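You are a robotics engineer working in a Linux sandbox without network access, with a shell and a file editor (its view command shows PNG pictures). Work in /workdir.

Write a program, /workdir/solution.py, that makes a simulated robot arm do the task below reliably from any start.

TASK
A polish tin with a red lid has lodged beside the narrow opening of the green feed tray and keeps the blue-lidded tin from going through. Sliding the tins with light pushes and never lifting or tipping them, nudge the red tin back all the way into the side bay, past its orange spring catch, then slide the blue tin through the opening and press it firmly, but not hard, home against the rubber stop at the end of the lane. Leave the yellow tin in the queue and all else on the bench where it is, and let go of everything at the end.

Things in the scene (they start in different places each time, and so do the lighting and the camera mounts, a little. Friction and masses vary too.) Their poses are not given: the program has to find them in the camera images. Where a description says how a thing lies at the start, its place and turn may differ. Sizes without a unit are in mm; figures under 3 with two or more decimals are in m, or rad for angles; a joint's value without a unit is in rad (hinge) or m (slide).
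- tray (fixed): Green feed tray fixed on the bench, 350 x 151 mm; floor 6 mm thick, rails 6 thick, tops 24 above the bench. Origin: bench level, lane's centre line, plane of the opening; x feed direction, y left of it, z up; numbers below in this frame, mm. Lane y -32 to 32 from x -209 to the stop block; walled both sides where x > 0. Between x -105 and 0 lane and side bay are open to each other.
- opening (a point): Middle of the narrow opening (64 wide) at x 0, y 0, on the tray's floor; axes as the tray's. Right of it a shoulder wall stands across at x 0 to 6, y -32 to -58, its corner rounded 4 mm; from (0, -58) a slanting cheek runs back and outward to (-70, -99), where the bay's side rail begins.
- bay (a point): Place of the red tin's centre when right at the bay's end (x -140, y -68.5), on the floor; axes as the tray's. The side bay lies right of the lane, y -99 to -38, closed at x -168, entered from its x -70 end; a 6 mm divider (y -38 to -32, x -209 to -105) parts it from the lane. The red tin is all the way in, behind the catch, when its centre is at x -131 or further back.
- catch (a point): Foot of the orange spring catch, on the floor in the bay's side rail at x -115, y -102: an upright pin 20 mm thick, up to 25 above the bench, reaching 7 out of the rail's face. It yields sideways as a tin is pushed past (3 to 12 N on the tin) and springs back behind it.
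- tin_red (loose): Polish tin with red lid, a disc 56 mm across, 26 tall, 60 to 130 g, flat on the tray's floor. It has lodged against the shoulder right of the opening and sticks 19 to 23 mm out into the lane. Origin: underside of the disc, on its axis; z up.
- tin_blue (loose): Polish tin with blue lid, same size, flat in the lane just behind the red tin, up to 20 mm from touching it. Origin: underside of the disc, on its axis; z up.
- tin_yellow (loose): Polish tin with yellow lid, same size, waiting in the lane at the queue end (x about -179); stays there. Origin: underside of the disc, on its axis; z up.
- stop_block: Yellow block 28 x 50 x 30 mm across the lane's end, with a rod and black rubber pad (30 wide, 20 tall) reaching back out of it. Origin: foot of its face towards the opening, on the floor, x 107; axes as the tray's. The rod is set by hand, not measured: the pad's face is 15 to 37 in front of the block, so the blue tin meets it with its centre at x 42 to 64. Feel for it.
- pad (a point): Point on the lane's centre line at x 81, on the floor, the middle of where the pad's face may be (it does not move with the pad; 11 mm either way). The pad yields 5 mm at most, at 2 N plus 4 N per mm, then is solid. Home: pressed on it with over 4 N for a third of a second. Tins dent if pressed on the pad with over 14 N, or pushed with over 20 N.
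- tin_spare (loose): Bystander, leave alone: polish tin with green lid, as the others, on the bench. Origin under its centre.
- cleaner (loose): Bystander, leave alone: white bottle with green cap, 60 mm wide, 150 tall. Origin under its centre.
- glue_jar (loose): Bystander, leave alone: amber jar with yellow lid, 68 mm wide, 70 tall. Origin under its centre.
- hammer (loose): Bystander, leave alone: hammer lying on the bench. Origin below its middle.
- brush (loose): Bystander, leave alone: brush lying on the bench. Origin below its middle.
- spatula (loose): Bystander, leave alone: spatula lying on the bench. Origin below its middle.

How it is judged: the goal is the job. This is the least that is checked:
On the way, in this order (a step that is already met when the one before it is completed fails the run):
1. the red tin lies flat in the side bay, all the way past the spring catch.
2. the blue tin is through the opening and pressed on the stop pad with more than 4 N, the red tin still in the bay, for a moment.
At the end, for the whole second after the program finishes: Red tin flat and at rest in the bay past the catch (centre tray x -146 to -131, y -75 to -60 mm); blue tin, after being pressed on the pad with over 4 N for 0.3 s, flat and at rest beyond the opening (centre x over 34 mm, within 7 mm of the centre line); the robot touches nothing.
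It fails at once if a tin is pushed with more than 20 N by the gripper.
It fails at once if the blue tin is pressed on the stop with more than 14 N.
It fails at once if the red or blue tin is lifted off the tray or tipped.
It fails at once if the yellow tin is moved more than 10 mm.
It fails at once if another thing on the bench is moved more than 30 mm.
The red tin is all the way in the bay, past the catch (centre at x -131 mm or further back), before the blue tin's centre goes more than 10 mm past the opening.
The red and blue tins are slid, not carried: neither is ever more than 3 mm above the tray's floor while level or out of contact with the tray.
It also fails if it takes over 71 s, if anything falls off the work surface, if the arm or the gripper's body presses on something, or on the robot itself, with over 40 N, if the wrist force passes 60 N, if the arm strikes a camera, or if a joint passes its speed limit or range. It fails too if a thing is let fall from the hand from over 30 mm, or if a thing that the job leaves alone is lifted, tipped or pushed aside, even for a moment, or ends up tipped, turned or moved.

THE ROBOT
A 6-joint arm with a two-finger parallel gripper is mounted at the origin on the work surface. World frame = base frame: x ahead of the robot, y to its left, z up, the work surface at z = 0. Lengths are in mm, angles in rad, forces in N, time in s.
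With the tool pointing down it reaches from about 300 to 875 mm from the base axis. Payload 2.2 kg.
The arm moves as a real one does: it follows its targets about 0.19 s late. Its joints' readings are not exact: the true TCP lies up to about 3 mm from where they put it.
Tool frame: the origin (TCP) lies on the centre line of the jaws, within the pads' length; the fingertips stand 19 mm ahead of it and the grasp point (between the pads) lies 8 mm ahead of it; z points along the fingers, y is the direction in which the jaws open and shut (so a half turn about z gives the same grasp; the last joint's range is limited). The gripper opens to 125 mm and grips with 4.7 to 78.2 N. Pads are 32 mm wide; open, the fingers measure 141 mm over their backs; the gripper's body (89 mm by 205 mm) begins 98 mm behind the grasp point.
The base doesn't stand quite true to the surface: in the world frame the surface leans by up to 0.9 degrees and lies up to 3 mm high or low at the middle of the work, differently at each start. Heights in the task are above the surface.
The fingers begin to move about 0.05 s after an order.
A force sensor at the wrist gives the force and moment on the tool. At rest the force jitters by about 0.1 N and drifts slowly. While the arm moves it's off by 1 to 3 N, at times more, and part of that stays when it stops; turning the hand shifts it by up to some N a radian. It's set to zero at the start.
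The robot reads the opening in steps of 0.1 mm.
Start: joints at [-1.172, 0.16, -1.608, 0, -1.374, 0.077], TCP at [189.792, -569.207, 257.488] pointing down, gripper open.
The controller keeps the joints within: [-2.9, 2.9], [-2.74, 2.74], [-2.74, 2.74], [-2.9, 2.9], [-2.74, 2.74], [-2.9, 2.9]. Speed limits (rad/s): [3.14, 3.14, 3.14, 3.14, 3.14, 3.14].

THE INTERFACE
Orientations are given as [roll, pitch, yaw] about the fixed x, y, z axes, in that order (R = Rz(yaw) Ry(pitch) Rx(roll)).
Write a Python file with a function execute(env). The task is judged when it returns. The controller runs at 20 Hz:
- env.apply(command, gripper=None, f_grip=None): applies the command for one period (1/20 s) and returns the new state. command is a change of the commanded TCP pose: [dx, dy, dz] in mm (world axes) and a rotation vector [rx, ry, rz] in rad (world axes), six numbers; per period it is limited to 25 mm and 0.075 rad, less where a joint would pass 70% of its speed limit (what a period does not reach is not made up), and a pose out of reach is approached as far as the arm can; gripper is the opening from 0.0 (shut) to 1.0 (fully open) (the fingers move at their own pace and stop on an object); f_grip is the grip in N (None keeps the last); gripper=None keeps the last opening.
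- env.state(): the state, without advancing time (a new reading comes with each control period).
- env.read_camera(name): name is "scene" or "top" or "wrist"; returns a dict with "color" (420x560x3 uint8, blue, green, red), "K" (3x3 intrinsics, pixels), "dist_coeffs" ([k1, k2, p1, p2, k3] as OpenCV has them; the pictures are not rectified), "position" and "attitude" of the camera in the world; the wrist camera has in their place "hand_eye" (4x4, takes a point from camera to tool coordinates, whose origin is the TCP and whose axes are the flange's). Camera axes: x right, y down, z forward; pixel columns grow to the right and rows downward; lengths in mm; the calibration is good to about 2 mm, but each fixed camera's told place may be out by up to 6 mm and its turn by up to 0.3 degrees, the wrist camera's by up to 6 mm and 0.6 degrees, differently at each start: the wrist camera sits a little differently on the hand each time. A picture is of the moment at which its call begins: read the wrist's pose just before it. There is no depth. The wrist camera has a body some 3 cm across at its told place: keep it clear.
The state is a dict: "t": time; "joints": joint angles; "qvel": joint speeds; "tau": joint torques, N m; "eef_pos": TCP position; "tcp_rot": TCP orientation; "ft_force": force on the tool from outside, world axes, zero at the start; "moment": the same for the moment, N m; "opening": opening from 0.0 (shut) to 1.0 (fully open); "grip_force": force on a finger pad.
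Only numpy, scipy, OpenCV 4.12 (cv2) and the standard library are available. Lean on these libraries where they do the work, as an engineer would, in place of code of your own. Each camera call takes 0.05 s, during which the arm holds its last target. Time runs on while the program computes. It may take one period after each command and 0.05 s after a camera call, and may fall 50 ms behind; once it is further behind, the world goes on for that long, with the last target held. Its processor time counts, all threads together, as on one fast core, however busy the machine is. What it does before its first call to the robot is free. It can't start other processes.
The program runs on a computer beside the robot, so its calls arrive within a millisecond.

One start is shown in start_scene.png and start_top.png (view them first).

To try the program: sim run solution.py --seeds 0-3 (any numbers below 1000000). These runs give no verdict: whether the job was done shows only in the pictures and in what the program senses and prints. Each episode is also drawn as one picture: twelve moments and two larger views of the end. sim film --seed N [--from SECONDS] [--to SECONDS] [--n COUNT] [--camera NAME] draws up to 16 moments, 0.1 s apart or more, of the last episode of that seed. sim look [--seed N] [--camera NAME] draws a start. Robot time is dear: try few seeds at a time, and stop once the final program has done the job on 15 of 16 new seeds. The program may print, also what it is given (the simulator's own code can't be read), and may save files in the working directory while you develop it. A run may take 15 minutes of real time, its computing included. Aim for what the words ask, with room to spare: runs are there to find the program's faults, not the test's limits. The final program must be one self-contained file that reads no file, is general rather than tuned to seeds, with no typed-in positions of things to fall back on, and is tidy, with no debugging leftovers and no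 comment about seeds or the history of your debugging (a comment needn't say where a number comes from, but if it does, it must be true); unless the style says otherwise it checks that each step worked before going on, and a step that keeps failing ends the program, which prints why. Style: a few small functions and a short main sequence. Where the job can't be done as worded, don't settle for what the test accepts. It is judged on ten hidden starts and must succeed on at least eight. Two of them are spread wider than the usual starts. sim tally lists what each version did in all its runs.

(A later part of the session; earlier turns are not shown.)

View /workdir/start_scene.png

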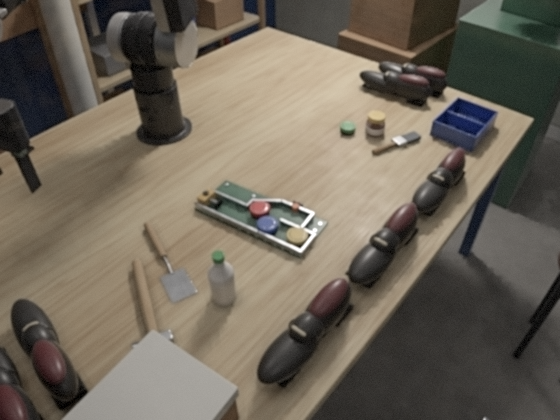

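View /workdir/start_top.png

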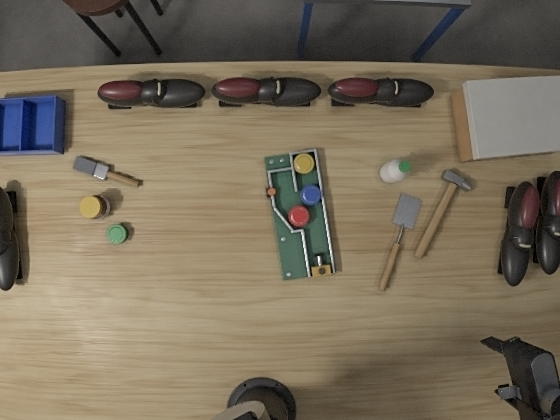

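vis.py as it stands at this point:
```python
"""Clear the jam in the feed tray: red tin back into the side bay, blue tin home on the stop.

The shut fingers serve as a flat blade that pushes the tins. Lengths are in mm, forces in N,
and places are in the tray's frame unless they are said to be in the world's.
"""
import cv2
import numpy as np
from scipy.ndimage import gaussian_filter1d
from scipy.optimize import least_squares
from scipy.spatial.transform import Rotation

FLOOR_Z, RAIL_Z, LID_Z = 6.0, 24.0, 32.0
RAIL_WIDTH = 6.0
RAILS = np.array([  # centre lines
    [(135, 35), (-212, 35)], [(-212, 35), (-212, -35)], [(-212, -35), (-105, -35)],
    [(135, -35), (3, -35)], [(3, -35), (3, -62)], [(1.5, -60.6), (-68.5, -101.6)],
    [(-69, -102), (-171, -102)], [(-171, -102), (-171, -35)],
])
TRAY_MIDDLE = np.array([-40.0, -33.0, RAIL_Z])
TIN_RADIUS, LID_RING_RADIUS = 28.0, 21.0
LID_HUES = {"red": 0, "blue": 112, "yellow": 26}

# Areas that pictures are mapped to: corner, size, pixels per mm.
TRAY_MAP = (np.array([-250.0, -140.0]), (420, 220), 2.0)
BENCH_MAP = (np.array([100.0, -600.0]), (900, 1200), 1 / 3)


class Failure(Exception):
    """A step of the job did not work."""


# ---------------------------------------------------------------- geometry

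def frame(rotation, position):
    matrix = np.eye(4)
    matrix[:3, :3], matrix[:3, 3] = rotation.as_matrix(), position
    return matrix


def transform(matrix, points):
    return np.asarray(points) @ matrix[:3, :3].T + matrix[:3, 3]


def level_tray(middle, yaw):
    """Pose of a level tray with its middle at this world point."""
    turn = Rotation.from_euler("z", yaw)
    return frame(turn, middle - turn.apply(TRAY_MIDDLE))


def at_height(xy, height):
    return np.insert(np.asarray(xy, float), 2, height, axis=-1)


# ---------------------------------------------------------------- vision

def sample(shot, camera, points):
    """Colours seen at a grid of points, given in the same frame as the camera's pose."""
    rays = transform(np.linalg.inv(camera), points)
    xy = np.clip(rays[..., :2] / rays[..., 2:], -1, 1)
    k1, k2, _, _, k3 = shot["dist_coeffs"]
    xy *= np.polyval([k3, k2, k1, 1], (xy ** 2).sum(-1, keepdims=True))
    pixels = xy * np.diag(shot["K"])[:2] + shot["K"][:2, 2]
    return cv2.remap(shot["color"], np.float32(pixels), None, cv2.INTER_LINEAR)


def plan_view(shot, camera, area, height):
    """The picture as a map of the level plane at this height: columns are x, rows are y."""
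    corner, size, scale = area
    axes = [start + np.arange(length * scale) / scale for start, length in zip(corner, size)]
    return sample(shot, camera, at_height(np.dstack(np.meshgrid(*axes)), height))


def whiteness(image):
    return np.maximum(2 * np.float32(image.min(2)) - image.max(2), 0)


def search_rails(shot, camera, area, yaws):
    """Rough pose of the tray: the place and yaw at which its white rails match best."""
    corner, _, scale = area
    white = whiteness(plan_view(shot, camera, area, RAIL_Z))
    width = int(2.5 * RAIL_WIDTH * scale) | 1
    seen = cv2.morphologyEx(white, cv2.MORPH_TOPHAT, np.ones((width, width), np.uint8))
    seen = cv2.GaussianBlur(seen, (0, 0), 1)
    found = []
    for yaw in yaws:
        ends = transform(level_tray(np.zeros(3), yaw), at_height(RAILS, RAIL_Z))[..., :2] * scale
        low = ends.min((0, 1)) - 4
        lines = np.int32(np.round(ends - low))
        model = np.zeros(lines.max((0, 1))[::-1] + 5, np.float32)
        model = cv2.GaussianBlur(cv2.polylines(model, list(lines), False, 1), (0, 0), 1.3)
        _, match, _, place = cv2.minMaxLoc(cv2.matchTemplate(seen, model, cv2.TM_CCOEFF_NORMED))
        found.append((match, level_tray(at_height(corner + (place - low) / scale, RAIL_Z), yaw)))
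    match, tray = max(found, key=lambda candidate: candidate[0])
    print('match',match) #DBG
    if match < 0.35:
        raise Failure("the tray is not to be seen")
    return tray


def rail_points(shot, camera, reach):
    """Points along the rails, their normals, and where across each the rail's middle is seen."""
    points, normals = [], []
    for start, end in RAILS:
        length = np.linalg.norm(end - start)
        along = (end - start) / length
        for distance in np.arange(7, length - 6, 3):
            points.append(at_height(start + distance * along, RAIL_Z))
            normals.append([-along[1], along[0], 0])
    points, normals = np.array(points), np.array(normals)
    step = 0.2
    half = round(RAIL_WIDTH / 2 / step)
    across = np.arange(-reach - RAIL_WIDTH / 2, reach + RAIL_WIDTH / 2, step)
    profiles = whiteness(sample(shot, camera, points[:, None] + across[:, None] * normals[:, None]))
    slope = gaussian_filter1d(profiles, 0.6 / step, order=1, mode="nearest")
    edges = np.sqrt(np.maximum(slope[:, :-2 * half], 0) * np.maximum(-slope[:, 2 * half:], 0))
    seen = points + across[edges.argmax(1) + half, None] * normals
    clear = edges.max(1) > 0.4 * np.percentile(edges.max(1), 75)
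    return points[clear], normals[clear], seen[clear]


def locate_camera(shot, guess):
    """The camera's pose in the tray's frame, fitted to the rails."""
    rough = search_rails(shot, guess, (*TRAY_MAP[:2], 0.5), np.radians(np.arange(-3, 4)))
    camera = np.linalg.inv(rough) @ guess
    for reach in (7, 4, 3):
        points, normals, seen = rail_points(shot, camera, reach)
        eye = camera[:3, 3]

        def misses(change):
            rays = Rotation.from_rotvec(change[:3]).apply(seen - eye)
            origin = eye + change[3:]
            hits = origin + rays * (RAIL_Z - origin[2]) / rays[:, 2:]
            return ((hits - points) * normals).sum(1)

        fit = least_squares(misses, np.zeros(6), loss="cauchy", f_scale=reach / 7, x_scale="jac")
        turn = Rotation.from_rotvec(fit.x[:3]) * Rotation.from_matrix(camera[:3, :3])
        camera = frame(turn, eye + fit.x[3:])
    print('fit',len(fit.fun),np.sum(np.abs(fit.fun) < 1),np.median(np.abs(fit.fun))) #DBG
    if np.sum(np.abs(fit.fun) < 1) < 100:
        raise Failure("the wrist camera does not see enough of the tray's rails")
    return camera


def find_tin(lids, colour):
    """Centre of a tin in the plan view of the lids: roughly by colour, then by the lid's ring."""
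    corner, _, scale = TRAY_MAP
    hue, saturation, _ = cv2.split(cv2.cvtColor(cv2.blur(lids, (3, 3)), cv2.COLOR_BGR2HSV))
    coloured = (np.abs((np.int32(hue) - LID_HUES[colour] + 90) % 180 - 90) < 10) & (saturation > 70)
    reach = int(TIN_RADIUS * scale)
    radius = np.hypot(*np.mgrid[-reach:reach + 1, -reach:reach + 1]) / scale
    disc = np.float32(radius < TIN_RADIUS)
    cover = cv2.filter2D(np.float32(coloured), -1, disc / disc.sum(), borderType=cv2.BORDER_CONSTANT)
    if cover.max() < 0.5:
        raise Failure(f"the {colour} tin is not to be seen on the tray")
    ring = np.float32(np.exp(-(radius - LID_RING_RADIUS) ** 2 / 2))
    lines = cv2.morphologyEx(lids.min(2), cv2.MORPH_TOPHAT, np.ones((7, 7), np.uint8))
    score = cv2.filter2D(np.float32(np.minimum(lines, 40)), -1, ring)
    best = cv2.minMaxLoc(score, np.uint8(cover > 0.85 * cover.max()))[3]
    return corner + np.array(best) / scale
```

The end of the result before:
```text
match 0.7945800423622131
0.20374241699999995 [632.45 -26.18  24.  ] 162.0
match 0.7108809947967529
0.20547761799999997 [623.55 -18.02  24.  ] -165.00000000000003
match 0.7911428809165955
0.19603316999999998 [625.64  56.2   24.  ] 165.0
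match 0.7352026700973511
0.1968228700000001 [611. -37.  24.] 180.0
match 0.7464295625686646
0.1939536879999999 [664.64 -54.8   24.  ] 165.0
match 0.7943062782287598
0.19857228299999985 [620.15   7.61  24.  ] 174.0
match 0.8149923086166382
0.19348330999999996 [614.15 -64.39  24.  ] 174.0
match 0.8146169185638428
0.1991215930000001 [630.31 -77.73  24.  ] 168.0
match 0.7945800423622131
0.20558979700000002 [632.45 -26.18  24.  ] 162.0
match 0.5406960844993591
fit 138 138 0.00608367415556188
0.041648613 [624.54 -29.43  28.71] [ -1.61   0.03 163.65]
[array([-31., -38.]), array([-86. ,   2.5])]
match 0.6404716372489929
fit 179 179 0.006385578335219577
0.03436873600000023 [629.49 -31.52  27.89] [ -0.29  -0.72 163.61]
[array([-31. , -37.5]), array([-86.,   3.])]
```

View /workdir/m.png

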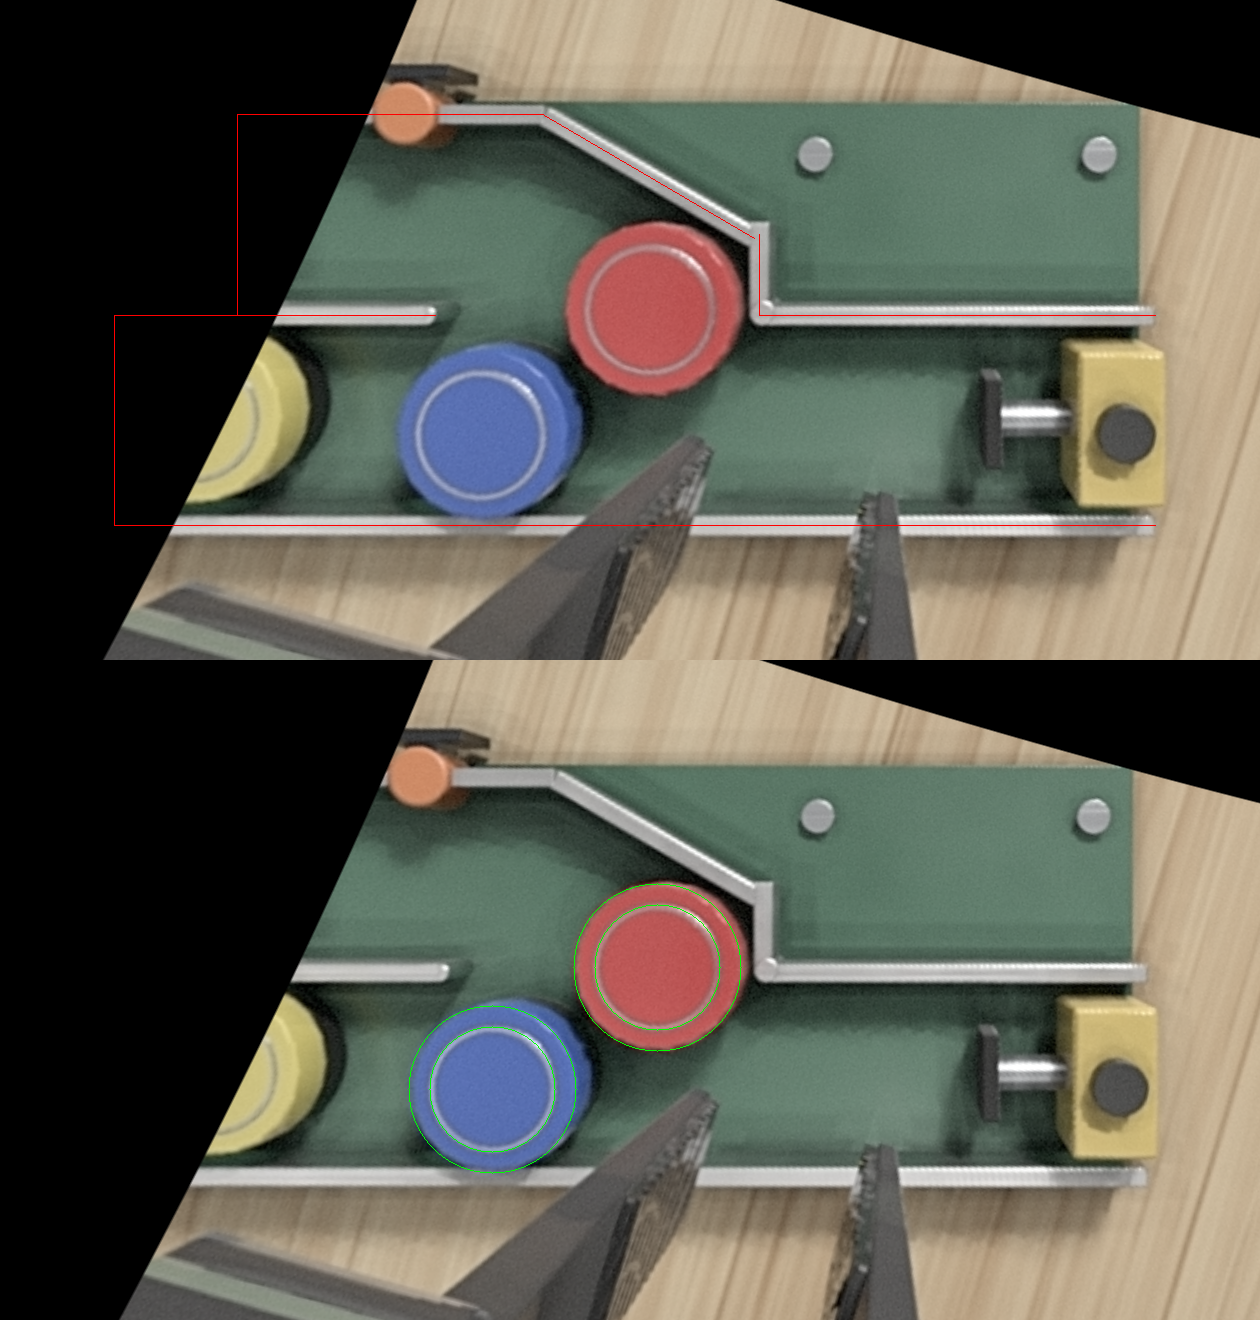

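```bash
cd /workdir; python3 - <<'E'
v=open('vis.py').read()
v=''.join(l for l in v.splitlines(True) if '#DBG' not in l).replace('28.0, 21.0','28.0, 20.5')
v=v.replace('''

class Failure''','''
PERIOD = 0.05
TIP_AHEAD = 19.0                # fingertips ahead of the TCP
BLADE_HALF = 7.5                # half the thickness of the shut fingertips
LEAN = np.radians(7)            # the tips lead, so that a tin is pushed low down and stays flat
PUSH_Z, CLEAR_Z, VIEW_Z = FLOOR_Z + 10, LID_Z + 12, 150.0    # heights of the fingertips
RED_HOME_X = -138.0             # 2 mm short of the bay's end
PRESS_FORCE = 8.5
TRIES = 3


class Failure''',1)
v+='''

# ---------------------------------------------------------------- the arm

def tool_pose(state):
    return frame(Rotation.from_euler("xyz", state["tcp_rot"]), state["eef_pos"])


class Arm:
    """Moves the blade over the tray. A blade pose is (x, y, z, turn, lean) of the fingertips;
    with no turn the blade stands across the lane, and with lean > 0 its tips lead towards +x."""

    def __init__(self, env, tray):
        self.env, self.tray = env, tray
        self.pose = None
        self.bias, self.zero = np.zeros(3), np.zeros(3)
        self.wait(0.6)
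        self.target = tool_pose(env.state())

    def force(self):
        """Force on the blade, less the sensor's bias, which turns with the hand."""
        state = self.env.state()
        world = state["ft_force"] - tool_pose(state)[:3, :3] @ self.bias
        return self.tray[:3, :3].T @ world - self.zero

    def wait(self, seconds):
        """Hold still; returns the mean force."""
        forces = []
        for _ in range(round(seconds / PERIOD)):
            self.env.apply(np.zeros(6), gripper=0.0)
            forces.append(self.force())
        return np.mean(forces, axis=0)

    def tare(self):
        self.zero = self.zero + self.wait(0.2)

    def tool_for(self, pose):
        turn = Rotation.from_euler("ZYZX", [pose[3], -pose[4], np.pi / 2, np.pi])
        return self.tray @ frame(turn, pose[:3] - turn.apply([0, 0, TIP_AHEAD]))

    def command(self, target):
        turn = Rotation.from_matrix(target[:3, :3] @ self.target[:3, :3].T)
        self.env.apply(np.r_[target[:3, 3] - self.target[:3, 3], turn.as_rotvec()])
        self.target = target

    def step(self, pose):
        self.pose = np.array(pose, float)
        self.command(self.tool_for(self.pose))

    def travel(self, pose):
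        """Move smoothly through free space, never turning through the last joint's limits."""
        self.pose = np.array(pose, float)
        start, end = (np.r_[tool[:3, 3], Rotation.from_matrix(tool[:3, :3] * [1, -1, -1]).as_euler("xyz")]
                      for tool in (self.target, self.tool_for(self.pose)))
        change = end - start
        seconds = 0.4 + max(np.linalg.norm(change[:3]) / 250, np.linalg.norm(change[3:]) / 0.95)
        for phase in np.linspace(0, np.pi, round(seconds / PERIOD) + 1)[1:]:
            now = start + change * (1 - np.cos(phase)) / 2
            self.command(frame(Rotation.from_euler("xyz", now[3:] + [np.pi, 0, 0]), now[:3]))

    def slide(self, pose, speed, limit=np.inf):
        """Move in a straight line. At a force over the limit, ease back and return False."""
        distance = np.linalg.norm(pose[:3] - self.pose[:3])
        seconds = max(distance / speed, abs(pose[3] - self.pose[3]) / 0.6)
        poses = np.linspace(self.pose, pose, int(seconds / PERIOD) + 2)
        for index in range(1, len(poses)):
            self.step(poses[index])
            if np.linalg.norm(self.force()) > limit:
                self.step(poses[max(index - 5, 0)])     # the arm is about four periods behind
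                return False
        return True


def look(arm, turn=0.0):
    """Look down on the tray; returns the tins' centres and the tray's pose in the world."""
    arm.travel([TRAY_MIDDLE[0], TRAY_MIDDLE[1] - 35 * np.cos(turn), VIEW_Z, turn, 0])
    arm.wait(0.5)
    tool = tool_pose(arm.env.state())
    shot = arm.env.read_camera("wrist")
    in_world = tool @ shot["hand_eye"]
    camera = locate_camera(shot, np.linalg.inv(arm.tray) @ in_world)
    lids = plan_view(shot, camera, TRAY_MAP, LID_Z)
    return {colour: find_tin(lids, colour) for colour in LID_HUES}, in_world @ np.linalg.inv(camera)


def survey(arm):
    """Look from two sides: the half turn cancels the camera's mounting error and shows the
    force sensor's bias. Returns the tins' centres."""
    trays, forces = [], []
    for turn in (np.pi, 0.0):
        tins, tray = look(arm, turn)
        trays.append(tray)
        forces.append(arm.env.state()["ft_force"])
    arm.bias = arm.target[:3, :3].T @ (forces[1] - forces[0]) / 2
    mean = np.mean(trays, axis=0)
    middle = transform(mean, TRAY_MIDDLE)
    middle[2] = (middle[2] + RAIL_Z) / 2    # the seen and the nominal height are about equally good
    arm.tray = level_tray(middle, np.arctan2(mean[1, 0], mean[0, 0]))
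    return tins


# ---------------------------------------------------------------- pushing

def behind(centre, way, degrees=0.0, gap=0.0, aside=0.0):
    """Blade pose for pushing a tin forward (way 1) or back (way -1), at an angle to the lane."""
    turn = np.radians(degrees)
    offset = Rotation.from_euler("z", turn).apply([-way * (TIN_RADIUS + BLADE_HALF + gap), aside, 0])
    return np.r_[at_height(centre, PUSH_Z) + offset, turn, way * LEAN]


def raised(pose):
    return np.r_[pose[:2], CLEAR_Z, pose[3:]]


def lower_blade(arm, pose):
    """Put the blade down into the tray; False if it lands on something."""
    arm.travel(raised(pose))
    arm.wait(0.3)
    arm.tare()
    return arm.slide(pose, 20, limit=5)


def lift_blade(arm):
    """Back off the tin, then rise clear of the tray."""
    turn, lean = arm.pose[3:]
    arm.slide(arm.pose - 4 * np.sign(lean) * np.array([np.cos(turn), np.sin(turn), 0, 0, 0]), 8)
    arm.slide(raised(arm.pose), 50)


def red_is_home(tins):
    x, y = tins["red"]
    return x < -133 and -75 < y < -60


def blue_is_home(tins):
    x, y = tins["blue"]
    return x > 36 and abs(y) < 6


def push_red(arm, tins):
    """Push the red tin along the cheek, into the bay and past the catch."""
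    red = tins["red"]
    route = [((-45, -49), 38, 20), ((-74, -67), 30, 25), ((-88, -69), 5, 20),
             ((-100, -68), 0, 10), ((RED_HOME_X, -68), 0, 8)]    # tin's centre, angle, speed
    route = [leg for leg in route if leg[0][0] < red[0] - 2]
    if not route:
        return
    if red[0] > -40:    # at the shoulder there is room for the blade only on the lane's side
        start = behind(red, -1, 45, gap=5, aside=5)
    else:
        start = behind(red, -1, route[0][1], gap=5)
    if lower_blade(arm, start):
        for centre, degrees, speed in route:
            if not arm.slide(behind(centre, -1, degrees), speed, limit=15):
                break
        arm.wait(0.3)
    lift_blade(arm)


def press_home(arm):
    """Feel for the pad and press the tin on it; True once the press has been held."""
    arm.wait(0.3)
    arm.tare()
    if arm.slide(behind((72, 0), 1), 5, limit=4):
        return False
    touched, held = arm.pose[0], 0
    for _ in range(20):
        force = -arm.wait(0.2)[0]
        held = held + 1 if abs(force - PRESS_FORCE) < 1.5 else 0
        if held == 4 or arm.pose[0] > touched + 8:
            break
        arm.step(arm.pose + [np.clip((PRESS_FORCE - force) / 10, -0.5, 0.5), 0, 0, 0, 0])
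    return held == 4


def push_blue(arm, tins):
    """Push the blue tin through the opening; True if it was then pressed on the pad."""
    blue = tins["blue"]
    room = blue[0] - tins["yellow"][0] - 2 * (TIN_RADIUS + BLADE_HALF) - 3    # 3 for the lean
    if room < 2:
        raise Failure("there is no room for the fingers between the blue and yellow tins")
    route = [(x, speed) for x, speed in ((-25, 30), (5, 15), (32, 30)) if x > blue[0]]
    pressed = (lower_blade(arm, behind(blue, 1, gap=min(room / 2, 6)))
               and all(arm.slide(behind((x, 0), 1), speed, limit=8) for x, speed in route)
               and press_home(arm))
    lift_blade(arm)
    return pressed


def stow_red(arm, tins):
    for _ in range(TRIES):
        push_red(arm, tins)
        tins, _ = look(arm)
        if red_is_home(tins):
            return tins
    raise Failure(f"the red tin will not go past the catch; it is at {tins['red']}")


def feed_blue(arm, tins):
    for _ in range(TRIES):
        pressed = push_blue(arm, tins)
        tins, _ = look(arm)
        if not red_is_home(tins):
            raise Failure(f"the red tin has left its place in the bay; it is at {tins['red']}")
        if pressed and blue_is_home(tins):
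            return tins
    raise Failure(f"the blue tin could not be pressed home; it is at {tins['blue']}")


def execute(env):
    try:
        shot = env.read_camera("top")
        camera = frame(Rotation.from_euler("xyz", shot["attitude"]), shot["position"])
        arm = Arm(env, search_rails(shot, camera, BENCH_MAP, np.radians(np.arange(0, 360, 3))))
        tins = survey(arm)
        tins = stow_red(arm, tins)
        tins = feed_blue(arm, tins)
        print("Done:", ", ".join(f"{colour} tin at {centre}" for colour, centre in tins.items()))
    except Failure as failure:
        print("Stopped:", failure)
'''
v=v.replace('''        start = behind(red, -1, 45, gap=5, aside=5)
    else:
        start = behind(red, -1, route[0][1], gap=5)
    if lower_blade(arm, start):''','''        degrees, aside = 45, 5
    else:
        degrees, aside = route[0][1], 0
    if (lower_blade(arm, behind(red, -1, degrees, gap=5, aside=aside))
            and arm.slide(behind(red, -1, degrees, aside=aside), 15, limit=8)):''')
open('solution.py','w').write(v)
E
cat > clr.py <<'E'
from solution import *
def segd(P,a,b):
    t=np.clip((P-a)@(b-a)/((b-a)@(b-a)),0,1);return np.linalg.norm(P-a-t[:,None]*(b-a),axis=1).min()
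g=np.dstack(np.meshgrid(np.linspace(-7.5,10.5,10),np.linspace(-16,16,17))).reshape(-1,2)
for a0,s0,a1 in ((45,5,38),(50,5,38),(48,6,35),(55,3,38)):
 for red in ((-28,-41),(-31,-41),(-28,-37)):
  for by in (-3,4):
    blue=np.array([red[0]-np.sqrt(56**2-(by-red[1])**2),by])
    W=[behind(red,-1,a0,5,s0),behind(red,-1,a0,0,s0)]+[behind(c,-1,d) for c,d in [((-45,-49),a1),((-74,-67),30),((-88,-69),5),((-100,-68),0),((-138,-68),0)]]
    o=[]
    for a,b in zip(W,W[1:]):
        r=[];
        for p in np.linspace(a,b,20):
            c,s=np.cos(p[3]),np.sin(p[3]);P=g@np.array([[c,s],[-s,c]])+p[:2]
            r.append((min(segd(P,*x) for x in RAILS)-3,np.linalg.norm(P-blue,axis=1).min()-28))
        o.append(np.min(r,0).round(1))
    print(a0,s0,red,by,*o)
E
python3 clr.py
cat > hook.py <<'E'

import pickle, time
_look=look; _exec=execute; LOG=[]; SH=[]; ARM=[None]
def look(arm,turn=0.0):
    ARM[0]=arm
    t,T=_look(arm,turn)
    print('t%.1f'%arm.env.state()['t'],*t.values(),transform(T,TRAY_MIDDLE),Rotation.from_matrix(T[:3,:3]).as_euler('xyz',degrees=True))
    return t,T
class W:
    def __init__(s,e): s.e=e
    def state(s): return s.e.state()
    def read_camera(s,n):
        st=s.e.state(); c=s.e.read_camera(n); SH.append((n,st,c)); return c
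    def apply(s,*a,**k):
        r=s.e.apply(*a,**k); A=ARM[0]
        if A is not None and A.pose is not None:
            i=np.linalg.inv(A.tray)
            LOG.append(np.r_[r['t'],transform(i@tool_pose(r),[0,0,19]),transform(i@A.target,[0,0,19]),A.force()])
        return r
def execute(env):
    np.set_printoptions(precision=1,suppress=True)
    _exec(W(env))
    name='d/r_%d_%d.pkl'%(time.time(),SH[0][2]['position'][0]*100)
    print(name); pickle.dump((np.array(LOG),SH,ARM[0].tray),open(name,'wb'))
E
cat > plot.py <<'E'
import sys,pickle,numpy as np,cv2
out=[]
for f in sys.argv[1:]:
    L=pickle.load(open(f,'rb'))[0]; im=np.full((330,1600,3),255,np.uint8)
    X=lambda t:(t-6)*35; Y=lambda v:180-v*11
    for v in range(-12,17,4): cv2.line(im,(0,Y(v)),(1600,Y(v)),(220,)*3); cv2.putText(im,str(v),(0,Y(v)),0,.4,(0,0,0))
    for t in range(8,52,2):
        r=L[np.abs(L[:,0]-t).argmin()]; cv2.putText(im,f'{t}s',(X(t),12),0,.4,(0,0,0)); cv2.putText(im,f'{r[1]:.0f},{r[3]:.0f}',(X(t),26),0,.4,(0,0,0)); cv2.line(im,(X(t),0),(X(t),330),(235,)*3)
    for k,c in zip((7,8,9),((0,0,255),(0,160,0),(255,0,0))): cv2.polylines(im,[np.int32(np.c_[X(L[:,0]),Y(L[:,k])])],False,c)
    out.append(im)
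cv2.imwrite('m.png',np.vstack(out))
E
```

```text
45 5 (-28, -41) -3 [ 3.9 18.2] [-0.4 11.8] [-0.4  7.3] [0.8 9. ] [ 0.8 20.2] [ 4.9 21. ]
45 5 (-28, -41) 4 [ 3.9 11.7] [-0.4  8.7] [-0.4  7.9] [ 0.8 11.2] [ 0.8 26.4] [ 4.9 28. ]
45 5 (-31, -41) -3 [ 5.8 18.2] [-0.4 14.5] [-0.4  9.2] [ 0.8 10.5] [ 0.8 20.6] [ 4.9 21. ]
45 5 (-31, -41) 4 [ 5.8 11.7] [-0.4 10.7] [-0.4  9.8] [ 0.8 12.7] [ 0.8 26.7] [ 4.9 28. ]
45 5 (-28, -37) -3 [ 7.6 21.5] [-0.4 14.9] [-0.4  9.4] [ 0.8 10.7] [ 0.8 20.6] [ 4.9 21. ]
45 5 (-28, -37) 4 [ 7.6 15.6] [-0.4 12.5] [-0.4 10.9] [ 0.8 13.6] [ 0.8 26.8] [ 4.9 28. ]
50 5 (-28, -41) -3 [ 6.5 15.2] [-0.4 11.8] [-0.4  7.3] [0.8 9. ] [ 0.8 20.2] [ 4.9 21. ]
50 5 (-28, -41) 4 [6.5 8.6] [-0.4  7.9] [-0.4  7.9] [ 0.8 11.2] [ 0.8 26.4] [ 4.9 28. ]
50 5 (-31, -41) -3 [ 8.3 15.2] [-0.4 14.2] [-0.4  9.2] [ 0.8 10.5] [ 0.8 20.6] [ 4.9 21. ]
50 5 (-31, -41) 4 [8.3 8.6] [-0.4  8.6] [-0.4  9.8] [ 0.8 12.7] [ 0.8 26.7] [ 4.9 28. ]
50 5 (-28, -37) -3 [10.2 18.4] [-0.4 14.8] [-0.4  9.4] [ 0.8 10.7] [ 0.8 20.6] [ 4.9 21. ]
50 5 (-28, -37) 4 [10.2 12.5] [-0.4 11.4] [-0.4 10.9] [ 0.8 13.6] [ 0.8 26.8] [ 4.9 28. ]
48 6 (-28, -41) -3 [ 6.4 15.6] [-2.2 13.4] [-1.9  7.9] [0.8 9. ] [ 0.8 20.2] [ 4.9 21. ]
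48 6 (-28, -41) 4 [6.4 9. ] [-2.2  8.6] [-1.9  9. ] [ 0.8 11.2] [ 0.8 26.4] [ 4.9 28. ]
48 6 (-31, -41) -3 [ 8.3 15.6] [-2.1 15.2] [-1.9  9.7] [ 0.8 10.5] [ 0.8 20.6] [ 4.9 21. ]
48 6 (-31, -41) 4 [8.3 9. ] [-2.1  9. ] [-1.9 10.7] [ 0.8 12.7] [ 0.8 26.7] [ 4.9 28. ]
48 6 (-28, -37) -3 [10.  18.9] [-2.1 16.3] [-1.9  9.9] [ 0.8 10.7] [ 0.8 20.6] [ 4.9 21. ]
48 6 (-28, -37) 4 [10.  12.9] [-2.1 12.3] [-1.9 11.8] [ 0.8 13.6] [ 0.8 26.8] [ 4.9 28. ]
55 3 (-28, -41) -3 [ 7.4 13.8] [-0.4 11.7] [-0.4  7.3] [0.8 9. ] [ 0.8 20.2] [ 4.9 21. ]
55 3 (-28, -41) 4 [7.4 7.6] [-0.4  7.3] [-0.4  7.9] [ 0.8 11.2] [ 0.8 26.4] [ 4.9 28. ]
55 3 (-31, -41) -3 [ 9.  13.8] [-0.4 13.5] [-0.4  9.2] [ 0.8 10.5] [ 0.8 20.6] [ 4.9 21. ]
55 3 (-31, -41) 4 [9.  7.6] [-0.4  7.6] [-0.4  9.8] [ 0.8 12.7] [ 0.8 26.7] [ 4.9 28. ]
55 3 (-28, -37) -3 [11.1 17. ] [-0.4 14.7] [-0.4  9.4] [ 0.8 10.7] [ 0.8 20.6] [ 4.9 21. ]
55 3 (-28, -37) 4 [11.1 11.3] [-0.4 10.8] [-0.4 10.9] [ 0.8 13.6] [ 0.8 26.8] [ 4.9 28. ]
```

```bash
cd /workdir; python3 - <<'E'
s=open('clr.py').read()
s=s.replace("((45,5,38),(50,5,38),(48,6,35),(55,3,38))","((50,5,0),)").replace("[behind(c,-1,d) for c,d in [((-45,-49),a1),((-74,-67),30),((-88,-69),5),((-100,-68),0),((-138,-68),0)]]","[behind(c,-1,d,0,e) for c,d,e in [((-44,-49),42,4),((-58,-57),35,1),((-76,-68),30,0),((-90,-69),18,0),((-104,-68),5,0),((-138,-68),0,0)]]")
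open('clr.py','w').write(s)
s=open('solution.py').read()
a=s.index('    route = [((-45'); b=s.index('def press_home')
s=s[:a]+'''    route = [leg for leg in RED_ROUTE if leg[0][0] < red[0] - 2]
    if not route:
        return
    # At the shoulder there is room for the blade only on the lane's side of the tin.
    degrees, aside = (50, 5) if red[0] > -40 else route[0][1:3]
    if lower_blade(arm, behind(red, -1, degrees, aside, gap=5)):
        for centre, degrees, aside, speed in [(red, degrees, aside, 15)] + route:
            if not arm.slide(behind(centre, -1, degrees, aside), speed, limit=15):
                break
        arm.wait(0.3)
    lift_blade(arm)


'''+s[b:]
s=s.replace("degrees=0.0, gap=0.0, aside=0.0","degrees=0.0, aside=0.0, gap=0.0")
s=s.replace("RED_HOME_X = -138.0             # 2 mm short of the bay's end\n","""RED_ROUTE = [  # tin's centre, angle of the push (degrees), blade's shift to the left, mm/s
    ((-44, -49), 42, 4, 20), ((-58, -57), 35, 1, 20), ((-76, -68), 30, 0, 20),
    ((-90, -69), 18, 0, 15), ((-104, -68), 5, 0, 8), ((-137, -68), 0, 0, 8),
]
""")
open('solution.py','w').write(s)
E
python3 clr.py; python3 -c "
from solution import *
a=Arm.__new__(Arm); a.tray=level_tray(np.array([600,0,24.]),np.pi)
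for p in ([0,0,16,0,LEAN],[0,0,16,np.pi,0],[0,0,16,.8,-LEAN]):
  T=a.tool_for(np.array(p));print(T.round(2),Rotation.from_matrix(T[:3,:3]*[1,-1,-1]).as_euler('xyz'))"
cat solution.py hook.py > dev.py; sim run dev.py --seeds 0; python3 plot.py $(ls -t d/r_*|head -1)
```

View /workdir/m.png

```text
50 5 (-28, -41) -3 [ 6.  18.3] [ 2.  12.3] [1.4 7.4] [10.3  7. ] [10.5  8.9] [ 9.8 12.3] [ 9.8 17.7]
50 5 (-28, -41) 4 [ 6. 11.] [2.  8.2] [1.4 7.1] [10.3  7.9] [10.5 11.1] [ 9.8 16.7] [ 9.8 24.1]
50 5 (-31, -41) -3 [ 6.  18.3] [ 2.1 15.1] [1.4 9.6] [10.3  8.8] [10.5 10.4] [ 9.8 13.3] [ 9.8 18. ]
50 5 (-31, -41) 4 [ 6. 11.] [ 2.1 10.8] [1.4 9.1] [10.3  9.6] [10.5 12.5] [ 9.8 17.5] [ 9.8 24.3]
50 5 (-28, -37) -3 [10.  21.9] [ 2.1 15.5] [1.4 9.9] [10.3  9. ] [10.5 10.5] [ 9.8 13.4] [ 9.8 18. ]
50 5 (-28, -37) 4 [10.  15.3] [ 2.1 12.4] [ 1.4 10.4] [10.3 10.6] [10.5 13.4] [ 9.8 18.1] [ 9.8 24.4]
seed 0: stopped at 0.82 s: the program stopped with an error, or used up its computing time (0.82 s, 0.17 s of it while the program computed)
  peaks (forces smoothed over 0.04 s; joint_speed as a share of its limit): {'wrist_N': 0.15, 'joint_speed': 0.0}
  printed:
    Traceback (most recent call last):
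      File "/workdir/dev.py", line 407, in execute
        _exec(W(env))
        ~~~~~^^^^^^^^
      File "/workdir/dev.py", line 380, in execute
        tins = survey(arm)
      File "/workdir/dev.py", line 260, in survey
        tins, tray = look(arm, turn)
                     ~~~~^^^^^^^^^^^
      File "/workdir/dev.py", line 391, in look
        t,T=_look(arm,turn)
            ~~~~~^^^^^^^^^^
      File "/workdir/dev.py", line 245, in look
        arm.travel([TRAY_MIDDLE[0], TRAY_MIDDLE[1] - 35 * np.cos(turn), VIEW_Z, turn, 0])
        ~~~~~~~~~~^^^^^^^^^^^^^^^^^^^^^^^^^^^^^^^^^^^^^^^^^^^^^^^^^^^^^^^^^^^^^^^^^^^^^^^
      File "/workdir/dev.py", line 223, in travel
        for tool in (self.target, self.tool_for(self.pose)))
                                  ~~~~~~~~~~~~~^^^^^^^^^^^
      File "/workdir/dev.py", line 207, in tool_for
        turn = Rotation.from_euler("ZYZX", [pose[3], -pose[4], np.pi / 2, np.pi])
      File "scipy/spatial/transform/_rotation.pyx", line 1413, in scipy.spatial.transform._rotation.Rotation.from_euler
    ValueError: Expected axis specification to be a non-empty string of upto 3 characters, got ZYZX
seed 0 drawn, picture: /workdir/pics/film_2_0.png
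1 run
Traceback (most recent call last):
  File "<string>", line 5, in <module>
    T=a.tool_for(np.array(p));print(T.round(2),Rotation.from_matrix(T[:3,:3]*[1,-1,-1]).as_euler('xyz'))
  File "/workdir/solution.py", line 207, in tool_for
    turn = Rotation.from_euler("ZYZX", [pose[3], -pose[4], np.pi / 2, np.pi])
  File "scipy/spatial/transform/_rotation.pyx", line 1413, in scipy.spatial.transform._rotation.Rotation.from_euler
ValueError: Expected axis specification to be a non-empty string of upto 3 characters, got ZYZX
ls: cannot access 'd/r_*': No such file or directory
Traceback (most recent call last):
  File "/workdir/plot.py", line 11, in <module>
    cv2.imwrite('m.png',np.vstack(out))
                        ~~~~~~~~~^^^^^
ValueError: need at least one array to concatenate
```

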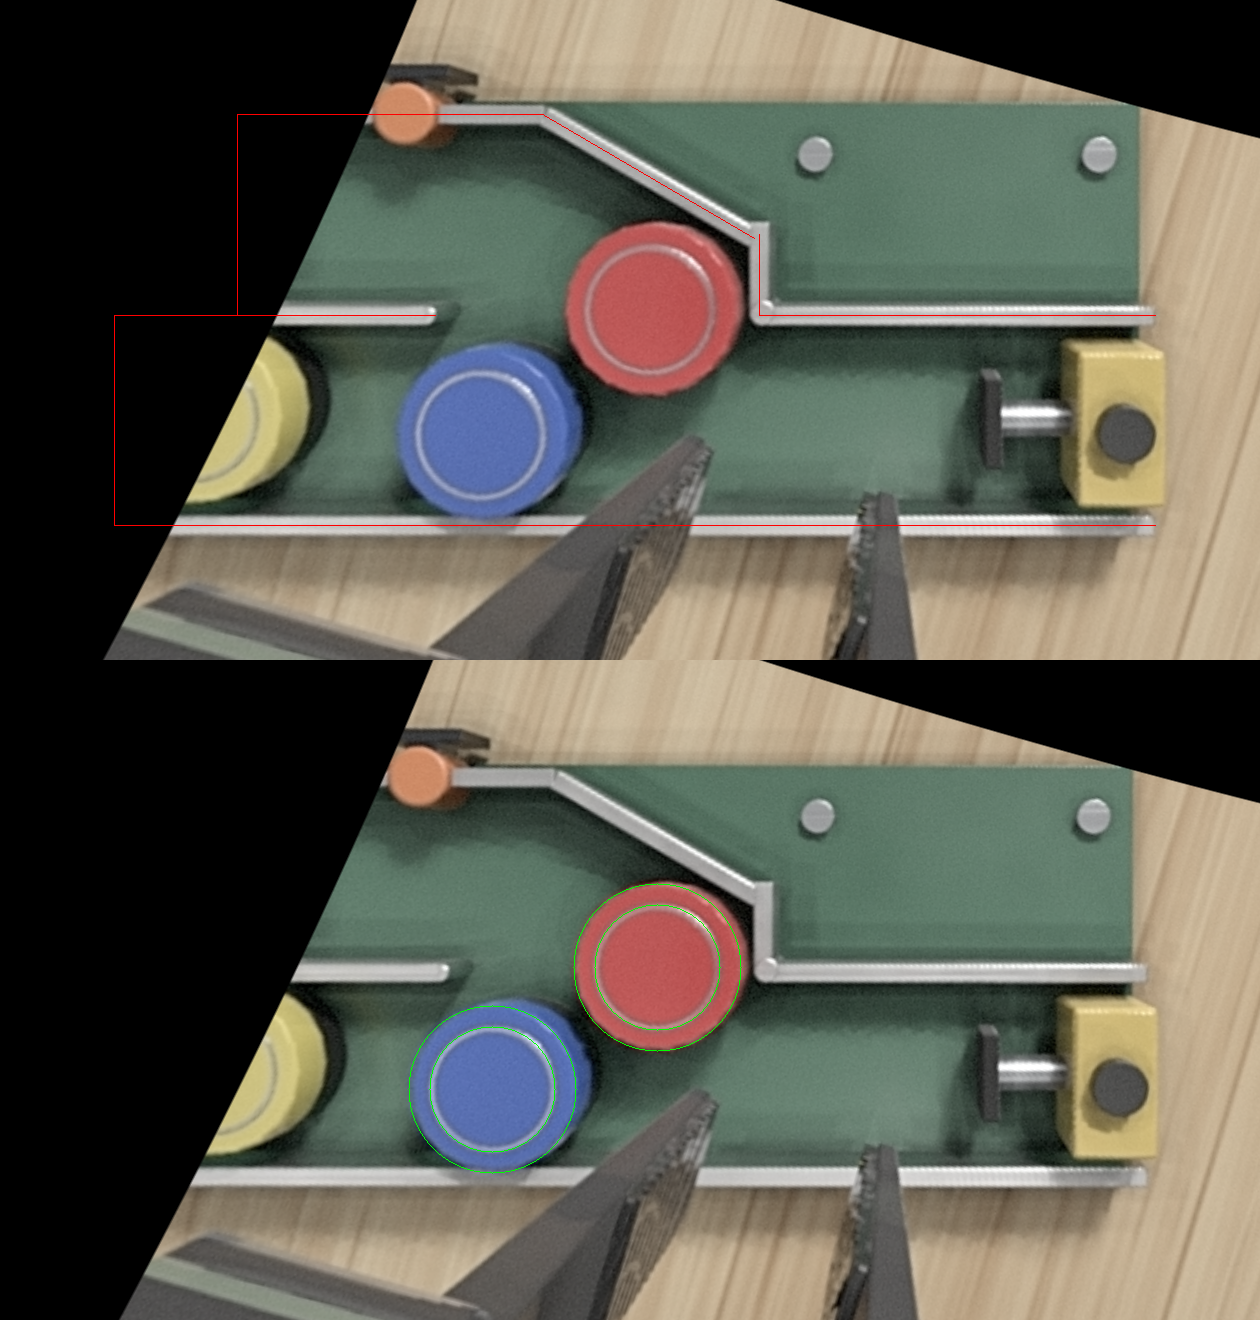

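```bash
cd /workdir; sed -i 's/behind(c,-1,d,0,e)/behind(c,-1,d,e)/; s/a0,5,s0/a0,s0,5/; s/a0,0,s0/a0,s0,0/' clr.py
sed -i 's|turn = Rotation.from_euler("ZYZX".*|turn = Rotation.from_euler("ZX", [pose[3] + np.pi / 2, np.pi - pose[4]])|' solution.py
python3 clr.py; python3 -c "
from solution import *
a=Arm.__new__(Arm); a.tray=level_tray(np.array([600,0,24.]),np.pi)
for p in ([0,0,16,0,LEAN],[0,0,16,np.pi,0],[0,0,16,.8,-LEAN]):
  T=a.tool_for(np.array(p));print(T.round(2),Rotation.from_matrix(T[:3,:3]*[1,-1,-1]).as_euler('xyz'))"
```

```text
50 5 (-28, -41) -3 [ 6.5 15.2] [6.  6.8] [5.2 5.7] [11.7  6.1] [10.5  8.9] [ 9.8 12.3] [ 9.8 17.7]
50 5 (-28, -41) 4 [6.5 8.6] [6.  3.5] [5.2 3.5] [11.7  6.9] [10.5 11.1] [ 9.8 16.7] [ 9.8 24.1]
50 5 (-31, -41) -3 [ 8.3 15.2] [6.  9.7] [5.2 8.2] [11.7  8.1] [10.5 10.4] [ 9.8 13.3] [ 9.8 18. ]
50 5 (-31, -41) 4 [8.3 8.6] [6.  5.9] [5.2 5.9] [11.7  8.6] [10.5 12.5] [ 9.8 17.5] [ 9.8 24.3]
50 5 (-28, -37) -3 [10.2 18.4] [ 6. 10.] [5.2 8.4] [11.7  8.3] [10.5 10.5] [ 9.8 13.4] [ 9.8 18. ]
50 5 (-28, -37) 4 [10.2 12.5] [6.  7.4] [5.2 7.3] [11.7  9.6] [10.5 13.4] [ 9.8 18.1] [ 9.8 24.4]
[[-0.0000e+00 -9.9000e-01 -1.2000e-01  5.6232e+02]
 [-1.0000e+00  0.0000e+00  0.0000e+00 -3.3000e+01]
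 [ 0.0000e+00  1.2000e-01 -9.9000e-01  3.4860e+01]
 [ 0.0000e+00  0.0000e+00  0.0000e+00  1.0000e+00]] [-0.12217305  0.         -1.57079633]
[[  0.   1.   0. 560.]
 [  1.  -0.  -0. -33.]
 [  0.   0.  -1.  35.]
 [  0.   0.   0.   1.]] [0.         0.         1.57079633]
[[ 7.2000e-01 -6.9000e-01  8.0000e-02  5.5839e+02]
 [-7.0000e-01 -7.1000e-01  9.0000e-02 -3.4660e+01]
 [ 0.0000e+00 -1.2000e-01 -9.9000e-01  3.4860e+01]
 [ 0.0000e+00  0.0000e+00  0.0000e+00  1.0000e+00]] [ 0.12217305  0.         -0.77079633]
```

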